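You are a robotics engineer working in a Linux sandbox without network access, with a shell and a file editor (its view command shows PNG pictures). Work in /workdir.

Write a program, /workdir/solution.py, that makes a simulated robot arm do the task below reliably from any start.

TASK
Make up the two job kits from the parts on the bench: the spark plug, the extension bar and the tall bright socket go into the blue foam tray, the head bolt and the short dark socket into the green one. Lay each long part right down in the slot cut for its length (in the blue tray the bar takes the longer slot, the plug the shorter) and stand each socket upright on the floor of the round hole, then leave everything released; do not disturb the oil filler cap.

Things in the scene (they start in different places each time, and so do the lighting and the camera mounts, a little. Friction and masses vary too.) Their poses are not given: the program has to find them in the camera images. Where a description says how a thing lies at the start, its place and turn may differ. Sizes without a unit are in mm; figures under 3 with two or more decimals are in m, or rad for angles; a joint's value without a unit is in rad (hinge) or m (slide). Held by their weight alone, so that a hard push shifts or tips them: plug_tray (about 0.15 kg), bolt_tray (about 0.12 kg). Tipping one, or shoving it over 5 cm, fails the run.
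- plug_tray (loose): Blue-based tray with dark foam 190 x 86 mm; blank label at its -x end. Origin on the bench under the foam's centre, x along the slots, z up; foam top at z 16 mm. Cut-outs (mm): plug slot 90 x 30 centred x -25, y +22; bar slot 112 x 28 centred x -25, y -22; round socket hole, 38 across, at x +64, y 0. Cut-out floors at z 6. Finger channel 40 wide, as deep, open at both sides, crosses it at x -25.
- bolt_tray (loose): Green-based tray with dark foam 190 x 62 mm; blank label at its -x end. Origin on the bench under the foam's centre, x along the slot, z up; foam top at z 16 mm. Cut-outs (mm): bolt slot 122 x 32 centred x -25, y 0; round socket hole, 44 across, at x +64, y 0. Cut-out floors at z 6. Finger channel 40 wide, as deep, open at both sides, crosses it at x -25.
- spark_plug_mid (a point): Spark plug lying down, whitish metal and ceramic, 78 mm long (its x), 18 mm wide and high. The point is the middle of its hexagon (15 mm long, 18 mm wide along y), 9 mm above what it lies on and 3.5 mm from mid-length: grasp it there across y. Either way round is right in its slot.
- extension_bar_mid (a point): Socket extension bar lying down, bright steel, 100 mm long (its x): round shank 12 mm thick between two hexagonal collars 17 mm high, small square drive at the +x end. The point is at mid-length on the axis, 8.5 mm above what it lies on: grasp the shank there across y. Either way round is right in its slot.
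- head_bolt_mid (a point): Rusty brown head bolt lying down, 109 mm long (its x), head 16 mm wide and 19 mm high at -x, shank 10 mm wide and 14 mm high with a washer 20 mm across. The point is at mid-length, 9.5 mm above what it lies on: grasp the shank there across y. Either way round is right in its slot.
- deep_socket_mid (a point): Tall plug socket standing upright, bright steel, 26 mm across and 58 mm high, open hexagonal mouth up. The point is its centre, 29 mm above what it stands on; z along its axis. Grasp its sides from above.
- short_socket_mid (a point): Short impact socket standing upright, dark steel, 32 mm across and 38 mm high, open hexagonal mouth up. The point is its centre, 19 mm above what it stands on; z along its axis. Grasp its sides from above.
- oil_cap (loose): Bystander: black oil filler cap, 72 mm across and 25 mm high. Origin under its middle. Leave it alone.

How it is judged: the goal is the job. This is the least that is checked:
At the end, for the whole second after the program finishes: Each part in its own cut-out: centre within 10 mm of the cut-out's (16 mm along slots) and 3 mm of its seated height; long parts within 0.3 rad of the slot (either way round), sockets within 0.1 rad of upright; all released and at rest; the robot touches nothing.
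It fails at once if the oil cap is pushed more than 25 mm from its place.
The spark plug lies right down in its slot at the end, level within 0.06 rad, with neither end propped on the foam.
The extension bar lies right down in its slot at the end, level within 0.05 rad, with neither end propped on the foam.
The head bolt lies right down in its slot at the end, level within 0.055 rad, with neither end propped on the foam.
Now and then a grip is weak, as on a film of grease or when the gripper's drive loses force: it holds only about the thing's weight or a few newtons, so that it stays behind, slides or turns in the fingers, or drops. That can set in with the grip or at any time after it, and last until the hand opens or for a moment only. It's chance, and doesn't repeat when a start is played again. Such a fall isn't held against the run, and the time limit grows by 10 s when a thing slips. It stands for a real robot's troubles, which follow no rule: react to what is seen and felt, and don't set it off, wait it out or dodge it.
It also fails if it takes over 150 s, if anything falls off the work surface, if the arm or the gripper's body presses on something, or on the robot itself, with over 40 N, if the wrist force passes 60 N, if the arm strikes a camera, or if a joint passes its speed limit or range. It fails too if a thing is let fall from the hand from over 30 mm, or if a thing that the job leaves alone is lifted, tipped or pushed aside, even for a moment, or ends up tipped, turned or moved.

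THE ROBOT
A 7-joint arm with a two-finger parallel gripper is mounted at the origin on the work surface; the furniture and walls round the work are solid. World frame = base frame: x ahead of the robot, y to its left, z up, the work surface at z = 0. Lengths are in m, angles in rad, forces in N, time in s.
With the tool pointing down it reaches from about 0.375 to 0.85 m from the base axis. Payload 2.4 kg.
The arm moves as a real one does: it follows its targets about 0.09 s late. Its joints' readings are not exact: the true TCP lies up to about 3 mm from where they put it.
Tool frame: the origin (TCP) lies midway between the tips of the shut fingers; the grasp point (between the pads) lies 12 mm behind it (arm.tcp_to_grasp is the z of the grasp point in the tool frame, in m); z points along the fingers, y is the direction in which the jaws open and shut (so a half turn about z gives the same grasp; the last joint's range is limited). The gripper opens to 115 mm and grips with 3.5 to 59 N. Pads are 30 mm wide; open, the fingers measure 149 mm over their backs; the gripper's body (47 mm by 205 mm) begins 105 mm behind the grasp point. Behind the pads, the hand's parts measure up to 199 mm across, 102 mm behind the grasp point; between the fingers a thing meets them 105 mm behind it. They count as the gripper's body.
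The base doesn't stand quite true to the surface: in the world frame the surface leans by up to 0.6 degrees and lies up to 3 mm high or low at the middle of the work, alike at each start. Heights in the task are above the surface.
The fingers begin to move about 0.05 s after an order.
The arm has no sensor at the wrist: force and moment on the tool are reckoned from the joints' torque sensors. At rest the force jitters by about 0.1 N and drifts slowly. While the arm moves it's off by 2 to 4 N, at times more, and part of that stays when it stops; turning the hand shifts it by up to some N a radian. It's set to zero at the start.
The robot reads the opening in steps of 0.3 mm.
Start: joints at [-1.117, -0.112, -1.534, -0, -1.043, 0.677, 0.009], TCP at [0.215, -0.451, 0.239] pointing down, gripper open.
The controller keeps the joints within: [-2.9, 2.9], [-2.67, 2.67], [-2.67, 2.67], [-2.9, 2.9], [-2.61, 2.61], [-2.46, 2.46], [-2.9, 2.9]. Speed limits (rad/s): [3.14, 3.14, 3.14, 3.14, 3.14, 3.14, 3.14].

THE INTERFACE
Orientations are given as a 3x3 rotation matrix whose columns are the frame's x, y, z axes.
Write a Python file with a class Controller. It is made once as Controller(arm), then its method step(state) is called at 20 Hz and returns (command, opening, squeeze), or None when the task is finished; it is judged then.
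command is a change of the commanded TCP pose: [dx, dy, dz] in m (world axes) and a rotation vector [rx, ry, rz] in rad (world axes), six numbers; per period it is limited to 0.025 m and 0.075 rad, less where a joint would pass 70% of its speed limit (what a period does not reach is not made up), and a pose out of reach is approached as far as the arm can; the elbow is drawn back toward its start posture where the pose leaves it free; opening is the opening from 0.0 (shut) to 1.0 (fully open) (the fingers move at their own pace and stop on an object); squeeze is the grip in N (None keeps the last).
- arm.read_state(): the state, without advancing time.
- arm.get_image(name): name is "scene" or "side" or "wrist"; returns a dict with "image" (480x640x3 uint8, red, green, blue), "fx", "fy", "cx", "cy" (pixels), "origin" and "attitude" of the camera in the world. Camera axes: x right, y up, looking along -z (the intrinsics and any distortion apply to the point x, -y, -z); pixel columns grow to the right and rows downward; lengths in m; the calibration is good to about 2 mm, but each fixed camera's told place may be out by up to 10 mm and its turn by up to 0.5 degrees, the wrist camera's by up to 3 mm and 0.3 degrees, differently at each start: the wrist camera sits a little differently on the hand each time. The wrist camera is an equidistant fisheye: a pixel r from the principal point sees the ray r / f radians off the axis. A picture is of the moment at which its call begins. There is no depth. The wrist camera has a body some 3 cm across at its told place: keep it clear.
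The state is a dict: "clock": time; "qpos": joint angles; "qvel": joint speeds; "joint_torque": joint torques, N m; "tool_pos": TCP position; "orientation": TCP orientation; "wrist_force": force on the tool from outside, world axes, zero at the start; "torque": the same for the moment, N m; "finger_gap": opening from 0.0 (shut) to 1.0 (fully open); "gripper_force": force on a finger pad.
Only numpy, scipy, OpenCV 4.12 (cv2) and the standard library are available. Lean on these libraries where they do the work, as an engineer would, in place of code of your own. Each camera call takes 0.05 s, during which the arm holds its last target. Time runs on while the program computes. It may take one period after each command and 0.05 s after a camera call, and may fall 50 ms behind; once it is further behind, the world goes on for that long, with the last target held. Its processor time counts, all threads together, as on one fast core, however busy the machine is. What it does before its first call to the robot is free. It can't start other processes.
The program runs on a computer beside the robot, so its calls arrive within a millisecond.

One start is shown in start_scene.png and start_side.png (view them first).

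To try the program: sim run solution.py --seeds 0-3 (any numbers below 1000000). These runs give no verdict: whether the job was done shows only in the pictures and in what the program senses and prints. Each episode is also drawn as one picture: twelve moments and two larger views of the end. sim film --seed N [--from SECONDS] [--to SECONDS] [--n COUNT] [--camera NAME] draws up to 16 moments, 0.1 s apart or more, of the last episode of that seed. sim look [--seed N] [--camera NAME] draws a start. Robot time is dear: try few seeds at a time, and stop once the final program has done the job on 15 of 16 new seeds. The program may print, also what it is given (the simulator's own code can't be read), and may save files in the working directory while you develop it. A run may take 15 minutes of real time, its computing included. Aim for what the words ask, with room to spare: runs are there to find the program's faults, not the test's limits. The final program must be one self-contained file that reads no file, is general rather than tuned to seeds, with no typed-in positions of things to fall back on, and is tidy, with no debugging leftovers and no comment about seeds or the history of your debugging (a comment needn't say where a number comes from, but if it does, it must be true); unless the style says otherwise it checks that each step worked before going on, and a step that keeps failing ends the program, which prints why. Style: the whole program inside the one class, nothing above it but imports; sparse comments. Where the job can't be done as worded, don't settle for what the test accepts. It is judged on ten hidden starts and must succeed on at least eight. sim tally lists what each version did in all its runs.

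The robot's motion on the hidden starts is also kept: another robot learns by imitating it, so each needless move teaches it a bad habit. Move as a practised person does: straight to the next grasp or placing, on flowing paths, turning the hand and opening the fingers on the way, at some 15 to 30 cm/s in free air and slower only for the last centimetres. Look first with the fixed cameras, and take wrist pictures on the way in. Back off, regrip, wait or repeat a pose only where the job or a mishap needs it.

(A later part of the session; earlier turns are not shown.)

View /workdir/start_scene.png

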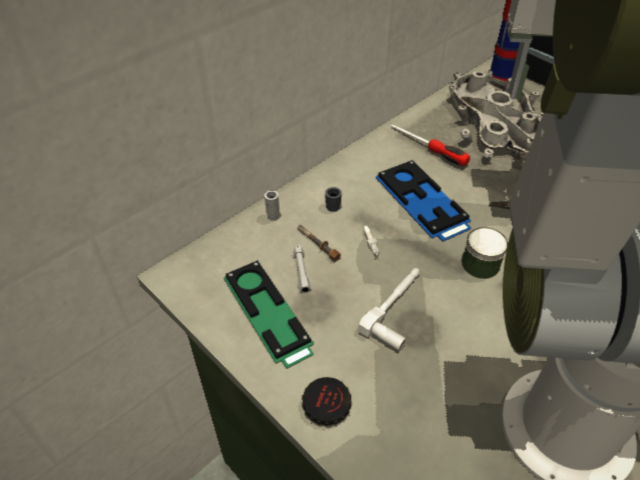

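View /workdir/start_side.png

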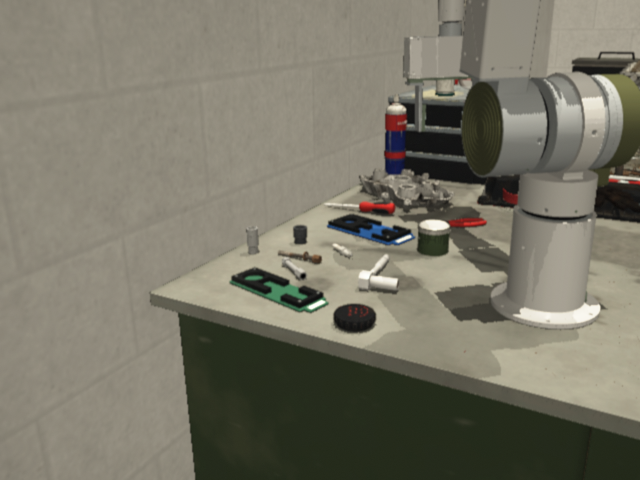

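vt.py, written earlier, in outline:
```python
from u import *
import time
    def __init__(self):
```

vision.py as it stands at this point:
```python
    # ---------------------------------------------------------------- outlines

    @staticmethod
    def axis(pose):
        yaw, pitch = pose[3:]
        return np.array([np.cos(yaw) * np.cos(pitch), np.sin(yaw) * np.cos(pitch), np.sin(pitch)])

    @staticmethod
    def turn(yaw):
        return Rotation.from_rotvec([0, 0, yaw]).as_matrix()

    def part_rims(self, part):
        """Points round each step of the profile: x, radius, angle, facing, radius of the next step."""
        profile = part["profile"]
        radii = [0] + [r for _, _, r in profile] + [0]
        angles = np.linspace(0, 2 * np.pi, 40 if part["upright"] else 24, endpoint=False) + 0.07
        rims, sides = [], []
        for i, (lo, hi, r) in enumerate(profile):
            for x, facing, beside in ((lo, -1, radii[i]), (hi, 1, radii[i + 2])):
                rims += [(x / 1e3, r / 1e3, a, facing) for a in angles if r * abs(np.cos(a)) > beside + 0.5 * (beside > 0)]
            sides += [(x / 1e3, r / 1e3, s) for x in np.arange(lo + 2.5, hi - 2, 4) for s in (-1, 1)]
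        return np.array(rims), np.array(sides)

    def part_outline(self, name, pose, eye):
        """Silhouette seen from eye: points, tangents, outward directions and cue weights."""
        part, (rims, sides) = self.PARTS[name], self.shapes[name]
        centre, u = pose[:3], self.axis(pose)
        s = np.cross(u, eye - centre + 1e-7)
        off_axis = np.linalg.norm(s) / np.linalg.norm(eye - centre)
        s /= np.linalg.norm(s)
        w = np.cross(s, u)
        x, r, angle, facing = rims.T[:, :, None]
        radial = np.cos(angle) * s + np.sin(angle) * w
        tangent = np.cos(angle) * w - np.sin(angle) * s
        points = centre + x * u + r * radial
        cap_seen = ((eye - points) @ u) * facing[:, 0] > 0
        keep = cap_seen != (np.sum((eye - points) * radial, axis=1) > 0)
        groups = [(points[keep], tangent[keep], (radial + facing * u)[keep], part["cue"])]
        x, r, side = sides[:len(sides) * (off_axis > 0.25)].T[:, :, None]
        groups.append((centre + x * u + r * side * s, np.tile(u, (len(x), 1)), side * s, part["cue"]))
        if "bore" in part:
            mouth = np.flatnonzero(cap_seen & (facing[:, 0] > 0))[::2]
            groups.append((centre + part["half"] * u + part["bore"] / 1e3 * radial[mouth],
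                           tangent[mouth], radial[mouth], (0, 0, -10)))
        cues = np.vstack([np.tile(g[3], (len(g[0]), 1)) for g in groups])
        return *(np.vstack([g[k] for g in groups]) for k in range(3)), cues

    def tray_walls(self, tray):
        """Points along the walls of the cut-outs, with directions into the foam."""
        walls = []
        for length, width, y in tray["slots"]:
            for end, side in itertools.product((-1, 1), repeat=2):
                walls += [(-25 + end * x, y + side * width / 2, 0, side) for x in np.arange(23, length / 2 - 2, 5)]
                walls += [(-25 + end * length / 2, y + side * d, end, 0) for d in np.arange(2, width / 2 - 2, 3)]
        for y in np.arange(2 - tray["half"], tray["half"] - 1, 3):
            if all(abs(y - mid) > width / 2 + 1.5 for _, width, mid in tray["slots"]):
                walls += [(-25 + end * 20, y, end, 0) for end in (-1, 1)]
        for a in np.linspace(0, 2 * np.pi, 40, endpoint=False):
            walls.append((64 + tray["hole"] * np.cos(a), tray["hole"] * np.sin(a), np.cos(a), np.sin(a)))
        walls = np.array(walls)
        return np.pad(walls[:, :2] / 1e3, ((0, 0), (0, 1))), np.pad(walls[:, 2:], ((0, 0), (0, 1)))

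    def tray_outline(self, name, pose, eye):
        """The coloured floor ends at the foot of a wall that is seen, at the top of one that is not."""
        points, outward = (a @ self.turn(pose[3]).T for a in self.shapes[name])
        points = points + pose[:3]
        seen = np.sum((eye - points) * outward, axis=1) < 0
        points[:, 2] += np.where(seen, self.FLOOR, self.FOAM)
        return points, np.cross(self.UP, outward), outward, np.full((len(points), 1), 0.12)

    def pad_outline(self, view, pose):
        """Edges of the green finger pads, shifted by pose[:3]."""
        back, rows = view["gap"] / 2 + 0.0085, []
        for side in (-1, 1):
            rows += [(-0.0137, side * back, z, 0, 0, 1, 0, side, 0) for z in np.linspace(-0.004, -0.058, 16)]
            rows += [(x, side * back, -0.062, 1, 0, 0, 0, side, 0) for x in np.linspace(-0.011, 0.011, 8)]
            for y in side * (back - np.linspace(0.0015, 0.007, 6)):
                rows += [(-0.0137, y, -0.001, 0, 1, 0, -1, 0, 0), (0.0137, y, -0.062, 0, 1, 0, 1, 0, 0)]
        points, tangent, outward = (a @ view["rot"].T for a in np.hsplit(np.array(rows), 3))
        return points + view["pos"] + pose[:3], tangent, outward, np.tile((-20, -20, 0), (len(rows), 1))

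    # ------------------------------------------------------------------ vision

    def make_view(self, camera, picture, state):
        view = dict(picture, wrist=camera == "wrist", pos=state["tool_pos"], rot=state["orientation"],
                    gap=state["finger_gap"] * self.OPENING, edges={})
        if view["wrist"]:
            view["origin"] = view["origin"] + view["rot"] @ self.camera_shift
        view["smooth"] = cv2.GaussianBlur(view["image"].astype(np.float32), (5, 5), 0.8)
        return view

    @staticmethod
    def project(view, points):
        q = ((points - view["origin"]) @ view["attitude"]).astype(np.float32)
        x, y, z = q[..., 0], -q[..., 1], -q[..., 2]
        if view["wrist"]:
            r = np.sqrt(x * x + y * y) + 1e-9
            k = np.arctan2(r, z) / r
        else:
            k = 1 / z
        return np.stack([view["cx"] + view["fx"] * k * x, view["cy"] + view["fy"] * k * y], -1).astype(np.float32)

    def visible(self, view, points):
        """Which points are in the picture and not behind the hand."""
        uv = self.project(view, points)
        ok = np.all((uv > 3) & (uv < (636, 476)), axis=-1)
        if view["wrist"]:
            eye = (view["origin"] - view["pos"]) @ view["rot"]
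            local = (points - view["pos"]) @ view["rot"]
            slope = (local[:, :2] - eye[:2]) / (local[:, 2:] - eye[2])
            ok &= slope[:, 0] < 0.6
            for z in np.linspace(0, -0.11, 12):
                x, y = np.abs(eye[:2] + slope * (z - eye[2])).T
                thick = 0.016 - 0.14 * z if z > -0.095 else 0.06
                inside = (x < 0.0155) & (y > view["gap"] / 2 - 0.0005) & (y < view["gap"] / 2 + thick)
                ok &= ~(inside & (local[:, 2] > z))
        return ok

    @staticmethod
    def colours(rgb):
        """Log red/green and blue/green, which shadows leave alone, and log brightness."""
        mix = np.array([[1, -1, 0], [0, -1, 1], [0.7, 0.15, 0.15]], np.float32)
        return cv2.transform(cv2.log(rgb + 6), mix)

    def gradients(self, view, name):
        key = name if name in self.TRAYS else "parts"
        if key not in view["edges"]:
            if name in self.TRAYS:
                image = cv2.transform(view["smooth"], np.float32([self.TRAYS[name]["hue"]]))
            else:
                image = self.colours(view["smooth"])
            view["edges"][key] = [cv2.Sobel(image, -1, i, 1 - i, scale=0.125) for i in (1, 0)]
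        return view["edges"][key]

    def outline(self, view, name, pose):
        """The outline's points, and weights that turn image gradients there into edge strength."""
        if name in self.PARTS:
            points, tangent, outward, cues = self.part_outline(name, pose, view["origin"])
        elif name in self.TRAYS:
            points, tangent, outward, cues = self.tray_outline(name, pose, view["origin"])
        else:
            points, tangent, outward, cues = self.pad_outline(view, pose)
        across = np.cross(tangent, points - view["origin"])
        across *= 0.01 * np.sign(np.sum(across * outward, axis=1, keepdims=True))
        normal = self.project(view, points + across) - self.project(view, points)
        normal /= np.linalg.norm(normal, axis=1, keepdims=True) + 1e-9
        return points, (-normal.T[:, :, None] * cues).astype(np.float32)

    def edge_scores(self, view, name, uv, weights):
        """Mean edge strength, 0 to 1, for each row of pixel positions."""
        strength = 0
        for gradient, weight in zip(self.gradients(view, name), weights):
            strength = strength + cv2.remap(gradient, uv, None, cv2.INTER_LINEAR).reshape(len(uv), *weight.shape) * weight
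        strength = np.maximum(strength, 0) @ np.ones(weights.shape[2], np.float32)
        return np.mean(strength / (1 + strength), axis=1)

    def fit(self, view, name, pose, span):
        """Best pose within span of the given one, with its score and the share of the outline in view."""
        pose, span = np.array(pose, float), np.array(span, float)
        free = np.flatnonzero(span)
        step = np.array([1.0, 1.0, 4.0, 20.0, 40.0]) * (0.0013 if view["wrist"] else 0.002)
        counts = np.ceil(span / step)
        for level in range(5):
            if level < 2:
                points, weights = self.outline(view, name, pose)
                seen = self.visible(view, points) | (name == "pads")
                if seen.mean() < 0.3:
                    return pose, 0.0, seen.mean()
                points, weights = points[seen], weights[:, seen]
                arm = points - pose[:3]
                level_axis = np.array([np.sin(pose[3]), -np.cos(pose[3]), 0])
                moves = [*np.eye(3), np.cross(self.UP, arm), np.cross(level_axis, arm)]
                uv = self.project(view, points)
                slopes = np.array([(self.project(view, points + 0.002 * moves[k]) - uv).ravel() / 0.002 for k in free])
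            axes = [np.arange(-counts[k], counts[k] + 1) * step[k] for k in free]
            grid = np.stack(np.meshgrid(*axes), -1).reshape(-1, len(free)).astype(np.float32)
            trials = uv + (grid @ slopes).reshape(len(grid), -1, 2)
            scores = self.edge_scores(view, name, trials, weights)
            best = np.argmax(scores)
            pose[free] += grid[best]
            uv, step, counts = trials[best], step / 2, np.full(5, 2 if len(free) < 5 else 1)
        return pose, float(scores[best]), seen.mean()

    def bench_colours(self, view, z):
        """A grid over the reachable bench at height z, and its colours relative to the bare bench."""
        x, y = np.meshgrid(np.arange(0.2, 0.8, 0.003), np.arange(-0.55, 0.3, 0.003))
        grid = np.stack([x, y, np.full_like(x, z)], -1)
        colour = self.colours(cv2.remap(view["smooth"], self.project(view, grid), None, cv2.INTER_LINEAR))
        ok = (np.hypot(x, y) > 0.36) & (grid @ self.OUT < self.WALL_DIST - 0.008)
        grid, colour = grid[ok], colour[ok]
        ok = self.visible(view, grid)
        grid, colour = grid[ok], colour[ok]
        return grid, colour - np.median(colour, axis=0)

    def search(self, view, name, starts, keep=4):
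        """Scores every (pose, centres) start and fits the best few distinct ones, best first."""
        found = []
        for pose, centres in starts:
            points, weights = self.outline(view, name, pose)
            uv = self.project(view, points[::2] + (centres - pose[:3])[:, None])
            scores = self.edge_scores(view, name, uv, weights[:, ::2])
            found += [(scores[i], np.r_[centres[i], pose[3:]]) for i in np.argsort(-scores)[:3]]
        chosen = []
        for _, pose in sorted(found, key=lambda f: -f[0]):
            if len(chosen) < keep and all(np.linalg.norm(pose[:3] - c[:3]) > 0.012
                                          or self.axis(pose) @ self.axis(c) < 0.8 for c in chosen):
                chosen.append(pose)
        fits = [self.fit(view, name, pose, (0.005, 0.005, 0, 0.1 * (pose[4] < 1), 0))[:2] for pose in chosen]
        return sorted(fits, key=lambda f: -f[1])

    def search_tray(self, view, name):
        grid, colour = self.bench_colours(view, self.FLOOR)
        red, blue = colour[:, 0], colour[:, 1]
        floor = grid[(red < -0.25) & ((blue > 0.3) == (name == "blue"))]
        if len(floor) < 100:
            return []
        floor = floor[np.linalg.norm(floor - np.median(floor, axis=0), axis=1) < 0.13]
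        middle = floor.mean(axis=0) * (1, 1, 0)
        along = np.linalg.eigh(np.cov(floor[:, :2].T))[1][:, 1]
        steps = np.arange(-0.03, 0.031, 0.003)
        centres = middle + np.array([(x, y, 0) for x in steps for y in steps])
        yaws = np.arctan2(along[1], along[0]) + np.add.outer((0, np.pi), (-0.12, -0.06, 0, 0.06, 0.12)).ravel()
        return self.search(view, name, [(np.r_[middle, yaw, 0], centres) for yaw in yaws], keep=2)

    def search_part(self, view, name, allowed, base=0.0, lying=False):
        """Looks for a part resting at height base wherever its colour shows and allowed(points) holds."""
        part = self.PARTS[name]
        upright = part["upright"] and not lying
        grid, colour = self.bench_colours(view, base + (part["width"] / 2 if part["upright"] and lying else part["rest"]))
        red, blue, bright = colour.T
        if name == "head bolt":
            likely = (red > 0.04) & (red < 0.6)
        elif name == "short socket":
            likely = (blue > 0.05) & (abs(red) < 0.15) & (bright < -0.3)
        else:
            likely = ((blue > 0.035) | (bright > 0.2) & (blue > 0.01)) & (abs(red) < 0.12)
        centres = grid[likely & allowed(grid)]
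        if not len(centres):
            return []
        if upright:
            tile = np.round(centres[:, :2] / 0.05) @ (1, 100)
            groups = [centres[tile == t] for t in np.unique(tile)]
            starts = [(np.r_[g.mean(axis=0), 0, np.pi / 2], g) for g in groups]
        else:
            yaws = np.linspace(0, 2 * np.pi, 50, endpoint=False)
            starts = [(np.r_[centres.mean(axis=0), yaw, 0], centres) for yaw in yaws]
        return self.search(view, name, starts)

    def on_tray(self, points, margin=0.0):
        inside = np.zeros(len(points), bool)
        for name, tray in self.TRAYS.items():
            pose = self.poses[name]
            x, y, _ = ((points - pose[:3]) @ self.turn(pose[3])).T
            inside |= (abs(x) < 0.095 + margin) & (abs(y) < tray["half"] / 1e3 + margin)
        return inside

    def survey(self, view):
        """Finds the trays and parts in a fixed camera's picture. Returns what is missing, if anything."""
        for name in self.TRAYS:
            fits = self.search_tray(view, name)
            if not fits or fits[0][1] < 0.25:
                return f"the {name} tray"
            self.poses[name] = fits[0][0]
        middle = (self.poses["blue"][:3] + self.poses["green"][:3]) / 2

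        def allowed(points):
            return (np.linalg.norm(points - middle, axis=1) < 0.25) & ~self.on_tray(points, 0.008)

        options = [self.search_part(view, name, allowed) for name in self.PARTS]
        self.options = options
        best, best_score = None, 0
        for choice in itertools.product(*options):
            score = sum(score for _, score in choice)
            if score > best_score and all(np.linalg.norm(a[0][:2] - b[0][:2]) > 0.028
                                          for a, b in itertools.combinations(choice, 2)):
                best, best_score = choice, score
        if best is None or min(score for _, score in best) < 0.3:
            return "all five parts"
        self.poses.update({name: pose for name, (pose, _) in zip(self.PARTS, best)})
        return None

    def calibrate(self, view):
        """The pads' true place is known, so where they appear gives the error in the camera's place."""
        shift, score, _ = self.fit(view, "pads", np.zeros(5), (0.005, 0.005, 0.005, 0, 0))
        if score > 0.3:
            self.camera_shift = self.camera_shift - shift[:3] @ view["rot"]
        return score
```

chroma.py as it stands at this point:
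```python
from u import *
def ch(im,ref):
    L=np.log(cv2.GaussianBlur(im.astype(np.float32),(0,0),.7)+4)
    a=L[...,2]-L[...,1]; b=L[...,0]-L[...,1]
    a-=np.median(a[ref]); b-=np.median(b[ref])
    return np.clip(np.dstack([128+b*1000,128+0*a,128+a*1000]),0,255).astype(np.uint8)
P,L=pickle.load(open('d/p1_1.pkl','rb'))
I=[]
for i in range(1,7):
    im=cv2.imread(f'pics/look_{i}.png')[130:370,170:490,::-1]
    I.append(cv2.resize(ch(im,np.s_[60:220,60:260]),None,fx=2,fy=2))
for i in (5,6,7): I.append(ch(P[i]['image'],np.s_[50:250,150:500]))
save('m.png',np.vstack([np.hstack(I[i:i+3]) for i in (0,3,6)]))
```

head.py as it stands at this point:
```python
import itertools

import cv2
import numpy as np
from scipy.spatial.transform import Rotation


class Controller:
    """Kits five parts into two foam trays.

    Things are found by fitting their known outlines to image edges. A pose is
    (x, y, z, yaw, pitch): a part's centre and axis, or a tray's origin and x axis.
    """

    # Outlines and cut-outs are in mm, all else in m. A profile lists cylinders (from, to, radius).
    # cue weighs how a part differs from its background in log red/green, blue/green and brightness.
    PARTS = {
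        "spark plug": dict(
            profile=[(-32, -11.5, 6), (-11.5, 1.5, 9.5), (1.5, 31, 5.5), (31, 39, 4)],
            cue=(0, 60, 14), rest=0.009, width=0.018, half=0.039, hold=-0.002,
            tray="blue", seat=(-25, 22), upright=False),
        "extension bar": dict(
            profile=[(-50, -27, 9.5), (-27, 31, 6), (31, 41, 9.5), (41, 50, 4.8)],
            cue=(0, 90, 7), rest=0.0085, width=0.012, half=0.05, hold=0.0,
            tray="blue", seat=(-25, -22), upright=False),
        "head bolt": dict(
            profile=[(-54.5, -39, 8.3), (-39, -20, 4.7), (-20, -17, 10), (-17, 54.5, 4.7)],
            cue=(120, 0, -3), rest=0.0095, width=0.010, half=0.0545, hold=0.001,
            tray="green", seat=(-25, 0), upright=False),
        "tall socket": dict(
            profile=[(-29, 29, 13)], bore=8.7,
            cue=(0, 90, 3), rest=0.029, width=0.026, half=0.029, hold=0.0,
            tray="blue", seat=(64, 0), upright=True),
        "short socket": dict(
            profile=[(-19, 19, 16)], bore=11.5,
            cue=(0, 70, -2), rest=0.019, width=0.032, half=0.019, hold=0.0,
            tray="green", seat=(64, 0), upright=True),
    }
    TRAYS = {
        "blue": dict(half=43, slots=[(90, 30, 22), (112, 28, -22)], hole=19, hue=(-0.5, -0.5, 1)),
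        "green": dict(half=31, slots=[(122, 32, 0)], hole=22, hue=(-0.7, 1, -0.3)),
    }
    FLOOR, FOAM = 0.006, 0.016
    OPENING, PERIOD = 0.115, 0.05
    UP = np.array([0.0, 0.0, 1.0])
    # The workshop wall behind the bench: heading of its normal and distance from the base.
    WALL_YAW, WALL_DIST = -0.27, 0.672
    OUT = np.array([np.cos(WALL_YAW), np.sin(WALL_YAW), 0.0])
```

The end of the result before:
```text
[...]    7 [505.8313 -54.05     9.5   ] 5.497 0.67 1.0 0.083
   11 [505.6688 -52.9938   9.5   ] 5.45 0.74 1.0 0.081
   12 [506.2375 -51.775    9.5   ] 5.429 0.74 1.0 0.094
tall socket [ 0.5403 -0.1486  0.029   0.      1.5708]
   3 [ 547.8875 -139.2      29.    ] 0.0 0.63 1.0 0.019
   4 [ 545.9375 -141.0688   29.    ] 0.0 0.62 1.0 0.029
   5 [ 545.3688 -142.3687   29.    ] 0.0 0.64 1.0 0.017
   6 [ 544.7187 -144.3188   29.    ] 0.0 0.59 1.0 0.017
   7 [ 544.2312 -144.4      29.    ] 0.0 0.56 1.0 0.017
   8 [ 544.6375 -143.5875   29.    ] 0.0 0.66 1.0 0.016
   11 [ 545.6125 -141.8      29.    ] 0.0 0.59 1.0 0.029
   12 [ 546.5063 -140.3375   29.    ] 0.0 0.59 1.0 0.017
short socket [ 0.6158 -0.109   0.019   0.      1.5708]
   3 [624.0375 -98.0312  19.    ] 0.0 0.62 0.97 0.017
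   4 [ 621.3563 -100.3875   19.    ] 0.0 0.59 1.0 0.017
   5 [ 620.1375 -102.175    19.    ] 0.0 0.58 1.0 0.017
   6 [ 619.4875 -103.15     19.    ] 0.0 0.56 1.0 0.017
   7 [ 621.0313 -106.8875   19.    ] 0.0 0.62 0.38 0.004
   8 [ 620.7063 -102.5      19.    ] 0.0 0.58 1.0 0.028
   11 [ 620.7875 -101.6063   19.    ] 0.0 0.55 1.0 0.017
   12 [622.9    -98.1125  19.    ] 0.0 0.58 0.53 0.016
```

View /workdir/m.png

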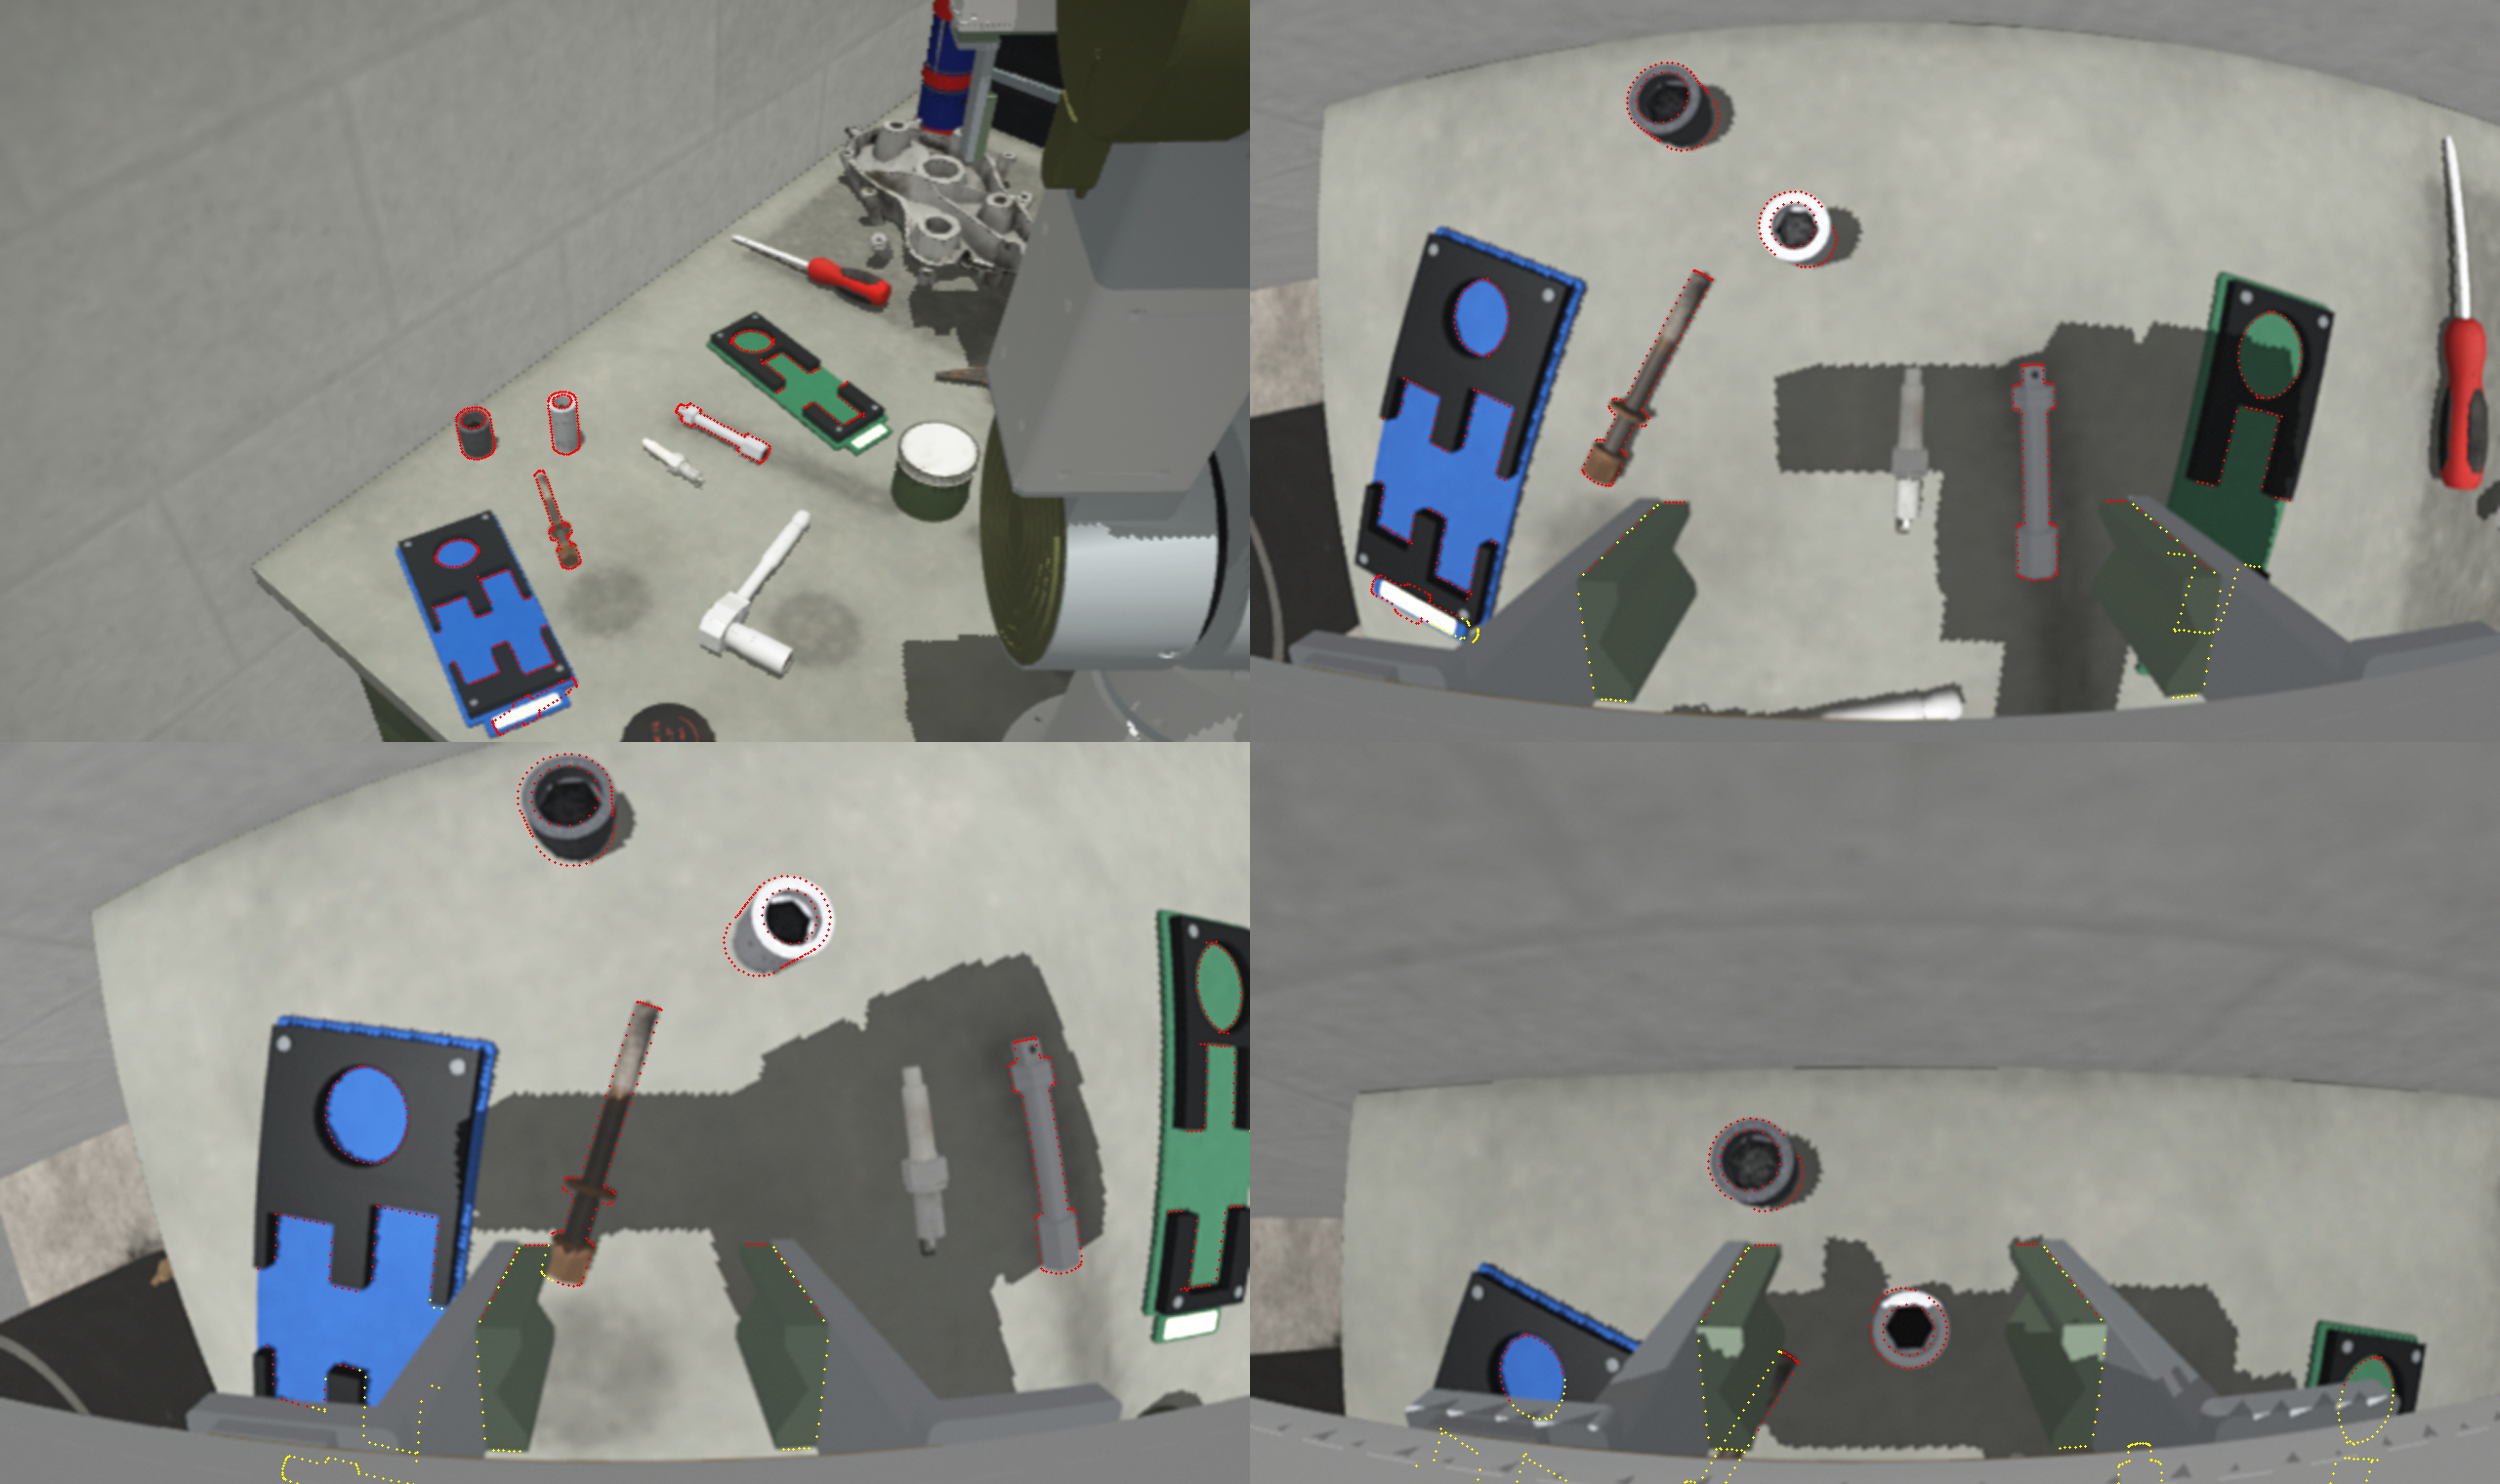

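```bash
cd /workdir; python3 - <<'E'
s=open('vision.py').read()
s=s.replace("inside |= (abs(x) < 0.095 + margin)","inside |= (abs(x + 0.01) < 0.105 + margin)")
s=s.replace('''        centre, u = pose[:3], self.axis(pose)
        s = np''','''        centre, u = pose[:3] - self.UP * part.get("sag", 0), self.axis(pose - (0, 0, 0, 0, part.get("droop", 0)))
        s = np''')
s=s.replace('''            if level < 2:
                points, weights = self.outline(view, name, pose)
''','''            if level < 2:
                points, weights = self.outline(view, name, pose)
                if level == 0 and np.prod(2 * counts + 1) > 1000:
                    points, weights = points[::3], weights[:, ::3]
''')
s=s.replace("np.array([1.0, 1.0, 4.0, 20.0, 40.0]) * (0.0013 if","np.array([1.0, 1.0, 2.0, 20.0, 40.0]) * (0.0016 if")
s=s.replace("np.full(5, 2 if len(free) < 5 else 1)","np.full(5, 2 if len(free) < 4 and level < 2 else 1)")
s=s.replace("for level in range(5)","for level in range(6)")
open('vision.py','w').write(s)
E
cat > t2.py <<'E'
from vt import *
P,L=pickle.load(open('d/p1_1.pkl','rb'))
C=Controller(); V=lambda c:C.make_view(c['name'],c,c['st'])
C.survey(V(P[0])); C.calibrate(V(P[2]))
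for n,o in zip(C.PARTS,C.options): print(n,[(p[[0,1,3]].round(3),round(s,2)) for p,s in o])
for n in ('head bolt','extension bar','spark plug'):
 for d in (0,.03,.055,.08):
  C.PARTS[n]['droop']=d; t=time.process_time()
  r=np.array([np.r_[C.fit(V(P[i]),n,C.poses[n],(.016,.016,0,.1,0))[0][[0,1,3]]] for i in (3,4,5,6,7,11,12)])
  print(n,d,r[:,2],(r[:,1]*1000).round(1),(time.process_time()-t)/7)
# tracking model
T=np.array([s['clock'] for s,_,_ in L]); M=np.array([s['tool_pos'] for s,_,_ in L]); Q=np.array([p for _,p,_ in L])
for lag in np.arange(.08,.2,.01):
  q=np.array([np.interp(T-lag,T,Q[:,k]) for k in range(3)]).T; e=(M-q)[T>2.7]; print(round(lag,2),e.mean(0)*1000,e.std(0)*1000)
E
python3 t2.py
```

```text
spark plug [(array([ 0.393, -0.218,  6.068]), 0.62), (array([ 0.42 , -0.223,  6.065]), 0.61), (array([ 0.402, -0.221,  3.031]), 0.6), (array([ 0.434, -0.167,  5.992]), 0.59)]
extension bar [(array([ 0.41 , -0.221,  6.073]), 0.73), (array([ 0.408, -0.221,  2.941]), 0.65), (array([ 0.553, -0.179,  1.978]), 0.38), (array([ 0.238, -0.281,  5.472]), 0.34)]
head bolt [(array([ 0.501, -0.058,  5.488]), 0.72), (array([ 0.499, -0.057,  2.318]), 0.54), (array([ 0.477, -0.033,  2.289]), 0.51), (array([ 0.459, -0.011,  2.273]), 0.5)]
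tall socket [(array([ 0.54 , -0.149,  0.   ]), 0.65), (array([ 0.603, -0.093,  0.   ]), 0.45), (array([ 0.437, -0.303,  0.   ]), 0.3), (array([ 0.528, -0.132,  0.   ]), 0.29)]
short socket [(array([ 0.616, -0.109,  0.   ]), 0.61), (array([ 0.617, -0.112,  0.   ]), 0.55), (array([ 0.628, -0.124,  0.   ]), 0.23), (array([ 0.533, -0.142,  0.   ]), 0.22)]
head bolt 0 [5.429 5.448 5.467 5.481 5.497 5.447 5.43 ] [-50.4 -52.2 -53.2 -53.8 -54.1 -52.9 -51.7] 0.01229824942857143
head bolt 0.03 [5.454 5.461 5.474 5.482 5.486 5.46  5.452] [-50.5 -52.3 -53.4 -53.8 -54.1 -53.  -51.5] 0.012571525428571428
head bolt 0.055 [5.475 5.473 5.479 5.48  5.483 5.473 5.465] [-50.7 -52.4 -53.4 -53.9 -54.1 -53.1 -51.7] 0.012614932571428554
head bolt 0.08 [5.496 5.486 5.485 5.48  5.475 5.485 5.48 ] [-50.9 -52.5 -53.6 -53.9 -54.2 -53.2 -51.8] 0.012243077999999987
extension bar 0 [6.0841 6.0811 6.0801 6.0841 6.0931 6.0801 6.0831] [-213.8 -215.  -215.8 -216.3 -216.6 -215.8 -215. ] 0.011798657571428553
extension bar 0.03 [6.0981 6.0851 6.0741 6.0681 6.0651 6.0821 6.0961] [-213.8 -215.1 -215.7 -216.4 -216.6 -215.9 -215. ] 0.01170777200000003
extension bar 0.055 [6.1111 6.0871 6.0691 6.0521 6.0431 6.0781 6.1051] [-213.8 -215.1 -215.8 -216.4 -216.7 -215.7 -215.1] 0.011725120428571418
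extension bar 0.08 [6.1221 6.0901 6.0631 6.0391 6.0171 6.0761 6.1181] [-213.8 -215.1 -215.8 -216.5 -216.7 -215.6 -215.1] 0.011754709000000021
spark plug 0 [5.9909 5.9709 5.9899 5.9869 5.9679 5.9779 5.9839] [-158.5 -160.2 -161.1 -161.9 -162.  -160.7 -160. ] 0.011258845714285703
spark plug 0.03 [6.0109 5.9809 5.9889 5.9729 5.9479 5.9809 5.9949] [-158.6 -160.2 -161.1 -162.  -162.  -160.7 -160.1] 0.011120265714285704
spark plug 0.055 [6.0239 5.9909 5.9859 5.9639 5.9309 5.9869 6.0089] [-158.6 -160.1 -161.1 -161.9 -161.8 -160.7 -160.1] 0.011285130142857178
spark plug 0.08 [6.0379 5.9969 5.9849 5.9579 5.9149 5.9929 6.0259] [-158.6 -160.2 -161.6 -162.  -161.8 -160.9 -160.2] 0.01164943899999996
0.08 [ 1.3051 -0.2643  3.645 ] [3.5449 5.7377 2.4951]
0.09 [ 1.2495 -0.5012  3.5762] [2.9892 4.6903 2.2905]
0.1 [ 1.194  -0.7382  3.5074] [2.4653 3.6469 2.0944]
0.11 [ 1.1385 -0.9748  3.4384] [1.9847 2.6321 1.9058]
0.12 [ 1.0831 -1.2114  3.3693] [1.6042 1.6674 1.7311]
0.13 [ 1.0276 -1.4481  3.3003] [1.4076 0.9253 1.575 ]
0.14 [ 0.9721 -1.6847  3.2312] [1.4706 1.0752 1.4434]
0.15 [ 0.9166 -1.9213  3.1622] [1.7655 1.9183 1.3437]
0.16 [ 0.8611 -2.1575  3.0928] [2.1898 2.9293 1.2827]
0.17 [ 0.8056 -2.3937  3.0235] [2.6919 3.9631 1.2665]
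0.18 [ 0.7501 -2.6299  2.9541] [3.2359 5.0056 1.2969]
0.19 [ 0.6946 -2.8662  2.8848] [3.8039 6.0522 1.3707]
```

```bash
cd /workdir; python3 - <<'E'
s=open('head.py').read()
s=s.replace("half=0.0545, hold=0.001,","half=0.0545, hold=0.001, droop=0.065,")
open('head.py','w').write(s)
s=open('vision.py').read()
s=s.replace('''pose[:3] - self.UP * part.get("sag", 0), self''','''pose[:3], self''')
a=s.index("        middle = (self.poses[\"blue\"]"); b=s.index("    def calibrate")
s=s[:a]+'''        middle = (self.poses["blue"][:3] + self.poses["green"][:3]) / 2
        # The plainest parts go first, so that the others are not looked for where they lie.
        for name in reversed(self.PARTS):
            fits = self.search_part(view, name, lambda points: (
                (np.linalg.norm(points - middle, axis=1) < 0.25) & ~self.on_tray(points, 0.008)
                & ~self.behind_parts(view, points, name)))
            if not fits or fits[0][1] < 0.3:
                return f"the {name}"
            self.poses[name] = fits[0][0]
        return None

'''+s[b:]
s=s.replace('''    def survey(''','''    def behind_parts(self, view, points, name):
        """Which points are covered in the picture by known parts other than the named one."""
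        mask = np.zeros((480, 640), np.uint8)
        for other in self.PARTS.keys() & self.poses.keys() - {name}:
            uv = self.project(view, self.part_outline(other, self.poses[other], view["origin"])[0])
            cv2.fillConvexPoly(mask, cv2.convexHull(np.int32(np.round(uv))), 1)
        u, v = np.int32(np.round(self.project(view, points))).T
        return cv2.dilate(mask, np.ones((5, 5)))[v, u] > 0

    def survey(''')
open('vision.py','w').write(s)
E
cat > init.py <<'E'
    def __init__(self, arm):
        cv2.setNumThreads(1)
        self.arm = arm
        self.shapes = {name: self.part_rims(part) for name, part in self.PARTS.items()}
        self.shapes.update({name: self.tray_walls(tray) for name, tray in self.TRAYS.items()})
        self.poses, self.camera_shift = {}, np.zeros(3)
        self.rough = set(self.shapes)
        self.jobs, self.history = [], []
        self.gap, self.held, self.trouble = self.OPENING, None, None
        self.program = self.run()

    def step(self, state):
        self.state = state
        try:
            return next(self.program, None)
        except RuntimeError as error:
            print(f"Stopping: {error}.")
            return None

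E
cat > motion.py <<'E'
    # ---------------------------------------------------------------- geometry

    def hand(self, yaw, lean=0.0):
        """Hand pointing down with its camera toward yaw and its top leaning back from it."""
        return Rotation.from_euler("yz", [np.pi - lean, yaw]).as_matrix()

    def facing_out(self, yaw):
        """The heading along the same line as yaw that points away from the robot."""
        return self.WALL_YAW + (yaw - self.WALL_YAW + np.pi / 2) % np.pi - np.pi / 2

    def bench_height(self, point):
        a, b = self.poses["blue"][:3], self.poses["green"][:3]
        share = (point - a)[:2] @ (b - a)[:2] / np.sum((b - a)[:2] ** 2)
        return a[2] + share * (b[2] - a[2])

    def beads(self, name):
        """Spheres (x, y, z, radius) that fill a part."""
        part, pose = self.PARTS[name], self.poses[name]
        rows = [(x, r) for lo, hi, r in part["profile"]
                for x in np.linspace(lo + min(r, hi - lo) / 2, hi - min(r, hi - lo) / 2, 1 + int(hi - lo) // 7)]
        x, r = np.array(rows).T[:, :, None] / 1e3
        return np.hstack([pose[:3] + x * self.axis(pose), r])

    def others(self, name):
        return np.vstack([self.beads(n) for n in self.PARTS if n != name and n in self.poses])

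    def wall_room(self, pos, rot):
        corners = [(x * 0.024, y * 0.103, z) for x in (-1, 1) for y in (-1, 1) for z in (-0.115, -0.19)]
        corners += [(x * 0.015, y * 0.045, 0) for x in (-1, 1) for y in (-1, 1)]
        balls = np.array([(*c, 0) for c in corners] + [(-0.066, 0, -0.193, 0.026), (0, 0, -0.3, 0.07)])
        return self.WALL_DIST - np.max((pos + balls[:, :3] @ rot.T) @ self.OUT + balls[:, 3])

    def finger_room(self, pos, rot, gap, beads):
        """Least distance from the fingers to the beads."""
        x, y, z = ((beads[:, :3] - pos) @ rot).T
        back = gap / 2 + 0.016 + 0.14 * np.maximum(-z, 0)
        apart = np.maximum([abs(x) - 0.015, np.maximum(gap / 2 - abs(y), abs(y) - back), z], 0)
        return np.min(np.linalg.norm(apart, axis=0) - beads[:, 3])

    def seat(self, name):
        part = self.PARTS[name]
        tray = self.poses[part["tray"]]
        offset = (part["seat"][0] / 1e3, part["seat"][1] / 1e3, self.FLOOR + part["rest"])
        return np.r_[tray[:3] + self.turn(tray[3]) @ offset, tray[3], np.pi / 2 * part["upright"]]

    def grip_point(self, name, pose, rot):
        """Where the TCP goes to take a part at this pose."""
        part = self.PARTS[name]
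        if part["upright"]:
            return pose[:3] + 0.01 * self.UP + 0.01 * rot[:, 2]
        return pose[:3] + part["hold"] * self.axis(pose) - (part["rest"] - 0.003 - 0.015 * abs(rot[2, 0])) * self.UP

    def plan_grip(self, name):
        """Heading, lean and opening that keep clear of the wall and the other parts, and the room they leave."""
        part, pose, beads = self.PARTS[name], self.poses[name], self.others(name)
        natural = self.facing_out(self.poses[part["tray"]][3])
        yaws = self.WALL_YAW + np.linspace(-1.2, 1.2, 13) if part["upright"] else [self.facing_out(pose[3])]
        plans = []
        for yaw in yaws:
            for lean in np.arange(0, 0.5, 0.05):
                rot = self.hand(yaw, lean)
                pos = self.grip_point(name, pose, rot)
                if self.wall_room(pos, rot) > 0.012:
                    break
            else:
                continue
            for slack in (0.024, 0.018, 0.012):
                room = self.finger_room(pos, rot, part["width"] + slack, beads)
                cost = 300 * max(0.008 - room, 0) + 3 * lean + 0.2 * abs(yaw - natural) - 40 * slack
                plans.append((cost, yaw, lean, part["width"] + slack, room))
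        if not plans:
            raise RuntimeError(f"the {name} is too close to the wall to take")
        return min(plans)[1:]

    def safe_heights(self, start, goal, shares):
        """Lowest TCP heights along a straight path at which the hand and its load pass over everything."""
        path = start + shares[:, None] * (goal - start)
        reach, below = 0.05, 0.003
        if self.held:
            part = self.PARTS[self.held]
            reach = 0.05 if part["upright"] else part["half"] + 0.008
            below = max(part["rest"] - (self.rot @ self.in_hand[0])[2], below)
        beads = self.others(self.held)
        near = np.linalg.norm(path[:, None, :2] - beads[:, :2], axis=2) < reach + beads[:, 3]
        tops = np.max(np.where(near, beads[:, 2] + 0.6 * beads[:, 3], -1), axis=1)
        foam = np.where(self.on_tray(path, reach), self.bench_height(goal) + self.FOAM, -1)
        return np.maximum(tops, foam) + below + 0.008

    # ------------------------------------------------------------------ motion

    @staticmethod
    def ease(t):
        """Smooth ramp from 0 to 1 whose top speed is 1.5 times its mean."""
        t = np.clip(t, 0, 1)
        return t * t * (3 - 2 * t)

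    def drive(self, pos, rot):
        """One period toward a pose. While slow, trims out what the readings differ from the lagged path."""
        now = self.state["clock"]
        self.history = self.history[-8:] + [(now, *pos)]
        times, *path = np.transpose(self.history)
        due = np.array([np.interp(now - 0.13, times, p) for p in path])
        calm = np.ptp(path, axis=1) < 0.012
        if not self.touching:
            self.trim += 0.2 * calm * np.clip(due - self.state["tool_pos"], -0.003, 0.003)
        if np.allclose(rot, self.rot, atol=0.002):
            self.still += 1
        else:
            self.still = 0
        if self.still > 4 and not self.touching:
            self.twist += 0.2 * Rotation.from_matrix(rot @ self.state["orientation"].T).as_rotvec()
        self.pos, self.rot = pos, rot
        move = pos + self.trim - self.sent_pos
        spin = (Rotation.from_rotvec(self.twist) * Rotation.from_matrix(rot @ self.sent_rot.T)).as_rotvec()
        move *= min(1, 0.0245 / (np.linalg.norm(move) + 1e-9))
        spin *= min(1, 0.073 / (np.linalg.norm(spin) + 1e-9))
        self.sent_pos = self.sent_pos + move
        self.sent_rot = Rotation.from_rotvec(spin).as_matrix() @ self.sent_rot
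        yield np.r_[move, spin], self.gap / self.OPENING, self.SQUEEZE
        if self.jobs:
            self.jobs.pop(0)()

    def pause(self, periods=1):
        for _ in range(periods):
            yield from self.drive(self.pos, self.rot)

    def snap(self, camera="wrist"):
        state = self.arm.read_state()
        return self.make_view(camera, self.arm.get_image(camera), state)

    def travel(self, target, gap, looks=(), hover=0.0):
        """Flows up, over and down to target(), which the pictures taken on the way may correct.

        looks lists (share of the way, handler for a wrist picture). The last hover metres are crept.
        Returns early if self.trouble is raised.
        """
        start, start_rot, looks = self.pos, self.rot, list(looks)
        goal, goal_rot = target()
        shares = np.linspace(0, 1, 41)
        length = np.linalg.norm((goal - start)[:2])
        angle = Rotation.from_matrix(goal_rot @ start_rot.T).magnitude()
        floor = self.safe_heights(start, goal, shares)
        top = max(floor.max() + 0.006, start[2], goal[2] + 0.04 * (hover > 0) + 0.03 * (hover > 0 and not self.held) * 0)
        rise = 0.25 + (top - start[2]) / 0.2
        over = max(0.3 + length / 0.22, 0.2 + angle / 0.8)
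        fall = 0.3 + (top - goal[2] - hover) / 0.18

        def height(t, end, down):
            creep = np.maximum(t - down - 0.7 * fall, 0)
            creep = self.CREEP * (creep - 0.1 * (1 - np.exp(-creep / 0.1))) * (hover > 0)
            return (start[2] + (top - start[2]) * self.ease(t / rise)
                    + (end + hover - top) * self.ease((t - down) / fall) - creep)

        # Start across as early, and down as early, as the things on the way allow.
        t = np.linspace(0, over, 60)
        share = self.ease(t / over)
        sweep = length + 0.05 * angle
        needed = np.interp(share, shares, floor)
        out = next(d for d in np.arange(0, rise + 0.05, 0.05) if d >= rise or np.all(
            (height(t + d, top, 1e3) >= needed) | (share * sweep < 0.002)))
        needed = np.maximum(needed, goal[2] + hover + 0.3 * np.minimum((1 - share) * length, 0.08))
        down = next(d for d in np.arange(max(out + 0.1 * over, rise / 2), out + over + rise, 0.05) if d >= out + over or np.all(
            (height(t + out, goal[2], d) >= needed) | ((1 - share) * sweep < 0.002) | (share < 0.5)))
        if top - goal[2] > 0.15:
            fall, down = out + over + 0.45 - down, down
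        self.plan = (rise, out, over, down, fall, top)
        t, forces = 0.0, []
        while True:
            share = self.ease((t + self.PERIOD - out) / over)
            shoot = bool(looks) and share >= looks[0][0]
            t += self.PERIOD * (1.5 if shoot else 1)
            share = self.ease((t - out) / over)
            new, new_rot = target()
            goal = goal + 0.4 * (new - goal)
            goal_rot = self.blend(goal_rot, new_rot, 0.4)
            pos = start + share * (goal - start)
            pos[2] = max(height(t, goal[2], down), goal[2] - 0.005 * bool(self.held) if t > down else -1)
            if share > 0.1 or t > rise:
                self.gap = gap
            yield from self.drive(pos, self.blend(start_rot, goal_rot, share))
            if shoot:
                looks.pop(0)[1](self.snap())
                t += self.PERIOD / 2
            if self.held and not self.holding():
                self.trouble = "dropped"
            if self.trouble:
                return
            forces.append(self.state["wrist_force"][2])
            if t > max(down + 0.7 * fall, out + over) and forces[-1] - np.median(forces[-8:]) > 3.5:
                self.trim[2] += max(self.state["tool_pos"][2] - pos[2], 0) * 0
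                self.pos = np.r_[pos[:2], self.state["tool_pos"][2]]
                self.touching = True
                return
            arrived = self.state["tool_pos"][2] < goal[2] + (-0.0045 if self.held else 0.0015)
            if t > max(down + fall, out + over) and (arrived or t > down + fall + 1.5):
                return

    @staticmethod
    def blend(a, b, share):
        return Rotation.from_rotvec(share * Rotation.from_matrix(b @ a.T).as_rotvec()).as_matrix() @ a

    def finger_gap(self):
        return self.state["finger_gap"] * self.OPENING

    def holding(self):
        return self.finger_gap() > self.grip_width - 0.005

    # -------------------------------------------------------------------- task

    def refine(self, view, name):
        pose = self.poses[name].copy()
        reach = 0.02 if name in self.rough else 0.007
        if name in self.TRAYS:
            span = (reach, reach, 0, 0.03, 0)
        else:
            span = (reach, reach, 0, (pose[4] < 1) * 0.07, 0)
        new, score, seen = self.fit(view, name, pose, span)
        if name in self.TRAYS and seen > 0.6 and np.linalg.norm((pose[:3] - view["pos"])[:2]) < 0.2:
            new, score, seen = self.fit(view, name, new, (0.002, 0.002, 0.004, 0.02, 0))
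        good = score > 0.35 and seen > 0.6
        if good:
            self.poses[name] = new
            self.rough.discard(name)
        return good

    def refine_all(self, view):
        names = sorted(self.poses, key=lambda n: np.linalg.norm(self.poses[n][:3] - view["pos"]))
        self.jobs += [lambda n=n: self.refine(view, n) for n in names]

    def pick(self, name):
        yaw, lean, gap, _ = self.plan_grip(name)
        part = self.PARTS[name]

        def target():
            pose = self.poses[name].copy()
            pose[2] = self.bench_height(pose[:3]) + part["rest"]
            self.poses[name] = pose
            rot = self.hand(yaw if part["upright"] else yaw + np.arctan(np.tan(pose[3] - yaw)), lean)
            return self.grip_point(name, pose, rot), rot

        looks = [(0.6, self.refine_all)] if self.rough else []
        yield from self.travel(target, gap, looks + [(0.93, lambda view: self.refine(view, name))], hover=0.0)
        self.gap, self.touching = 0.0, True
        for _ in range(20):
            before = self.finger_gap()
            yield from self.pause()
            if self.state["gripper_force"] > 0.6 * self.SQUEEZE and abs(before - self.finger_gap()) < 0.0005:
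                break
        self.touching = False
        self.grip_width = self.finger_gap()
        pos, rot, pose = self.state["tool_pos"], self.state["orientation"], self.poses[name]
        self.held, self.in_hand = name, ((pose[:3] - pos) @ rot * (1, 0, 1), self.axis(pose) @ rot)
        self.grip = (yaw, lean)

    def place(self, name):
        part, (yaw, lean) = self.PARTS[name], self.grip

        def target():
            seat = self.seat(name)
            rot = self.hand(self.facing_out(seat[3]), lean)
            return seat[:3] - rot @ self.in_hand[0], rot

        yield from self.travel(target, 0.0, [(0.93, lambda view: self.refine(view, part["tray"]))], hover=0.013)
        self.note(name, "height error", self.state["tool_pos"][2] - target()[0][2], self.touching, self.trouble)
        self.trouble = None
        self.gap = self.grip_width + 0.012
        yield from self.pause(3)
        self.held, self.touching = None, False
        self.snap()
        self.poses[name] = self.seat(name)

    def note(self, *a):
        print(round(self.state["clock"], 2), *a)

    SQUEEZE, CREEP = 30.0, 0.03

    def run(self):
        self.pos, self.rot = self.state["tool_pos"], self.state["orientation"]
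        self.sent_pos, self.sent_rot = self.pos, self.rot
        self.trim, self.twist, self.still, self.touching = np.zeros(3), np.zeros(3), 0, False
        scene, wrist = self.snap("scene"), self.snap()
        self.calibrate(wrist)
        missing = self.survey(scene)
        if missing:
            raise RuntimeError(f"cannot find {missing}")
        todo = list(self.PARTS)
        yield from self.pause()
        while todo:
            name = min(todo, key=lambda n: np.linalg.norm(self.poses[n][:3] - self.pos))
            yield from self.pick(name)
            self.note(name, "grip", self.grip_width, self.grip, self.camera_shift)
            yield from self.place(name)
            todo.remove(name)
        pos, rot = self.pos + 0.08 * self.UP, self.rot
        yield from self.travel(lambda: (pos, rot), self.gap)
E
cat > wrap.py <<'E'


import pickle, os, time
Base = Controller
class Controller(Base):
    def __init__(s, arm):
        Base.__init__(s, arm); s.log=[]; s.pics=[]; s.fits=[]
    def make_view(s, camera, picture, state):
        v=Base.make_view(s, camera, picture, state); v['id']=len(s.pics)
        s.pics.append(dict(picture,name=camera,st=state,shift=s.camera_shift.copy())); return v
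    def fit(s, view, name, pose, span):
        r=Base.fit(s,view,name,pose,span); s.fits.append((view['id'],name,np.array(pose),span,r)); return r
    def step(s, st):
        t=time.process_time()
        try: r=Base.step(s,st)
        except Exception:
            import traceback; print(traceback.format_exc()); r=None
        s.log.append(dict(st,ref=s.pos.copy(),trim=s.trim.copy(),cpu=time.process_time()-t,held=s.held,cmd=r))
        if r is None:
            s.snap(); s.snap('scene')
            n=f'/workdir/d/r_{len(os.listdir("/workdir/d"))}.pkl'; print(n)
            pickle.dump((s.pics,s.log,s.fits,s.poses),open(n,'wb'))
        return r
E
cat > build.sh <<'E'
cat head.py init.py vision.py motion.py > solution.py; cat solution.py wrap.py > dev.py
E
sh build.sh; sim run dev.py --seeds 0
```

```text
seed 0: ran (24.61 s, 0.26 s of it while the program computed)
  peaks (forces smoothed over 0.04 s; joint_speed as a share of its limit): {'wrist_N': 27.76, 'joint_speed': 0.33}
  printed:
    2.91 extension bar grip 0.011277618799861255 (np.float64(-0.21007741320919182), np.float64(0.0)) [-0.0012843   0.00161184  0.00208927]
    5.26 extension bar height error -0.0006300555177116019 True None
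    7.16 head bolt grip 0.009441727367325703 (np.float64(-0.8009822356014706), np.float64(0.0)) [-0.0012843   0.00161184  0.00208927]
    9.46 head bolt height error 0.0005899339031190595 True None
    11.61 spark plug grip 0.016260752688172044 (np.float64(-0.3013274118680873), np.float64(0.0)) [-0.0012843   0.00161184  0.00208927]
    13.86 spark plug height error -0.0013458823239911634 True None
    16.26 short socket grip 0.031472424557752336 (np.float64(-0.4700000000000001), np.float64(0.35000000000000003)) [-0.0012843   0.00161184  0.00208927]
    18.26 short socket height error 0.010349171720321834 True None
    20.76 tall socket grip 0.025440209850849806 (np.float64(-0.67), np.float64(0.0)) [-0.0012843   0.00161184  0.00208927]
    22.46 tall socket height error -0.0010140020199874145 True None
    /workdir/d/r_2.pkl
seed 0 drawn, picture: /workdir/pics/film_3_0.png
1 run
```

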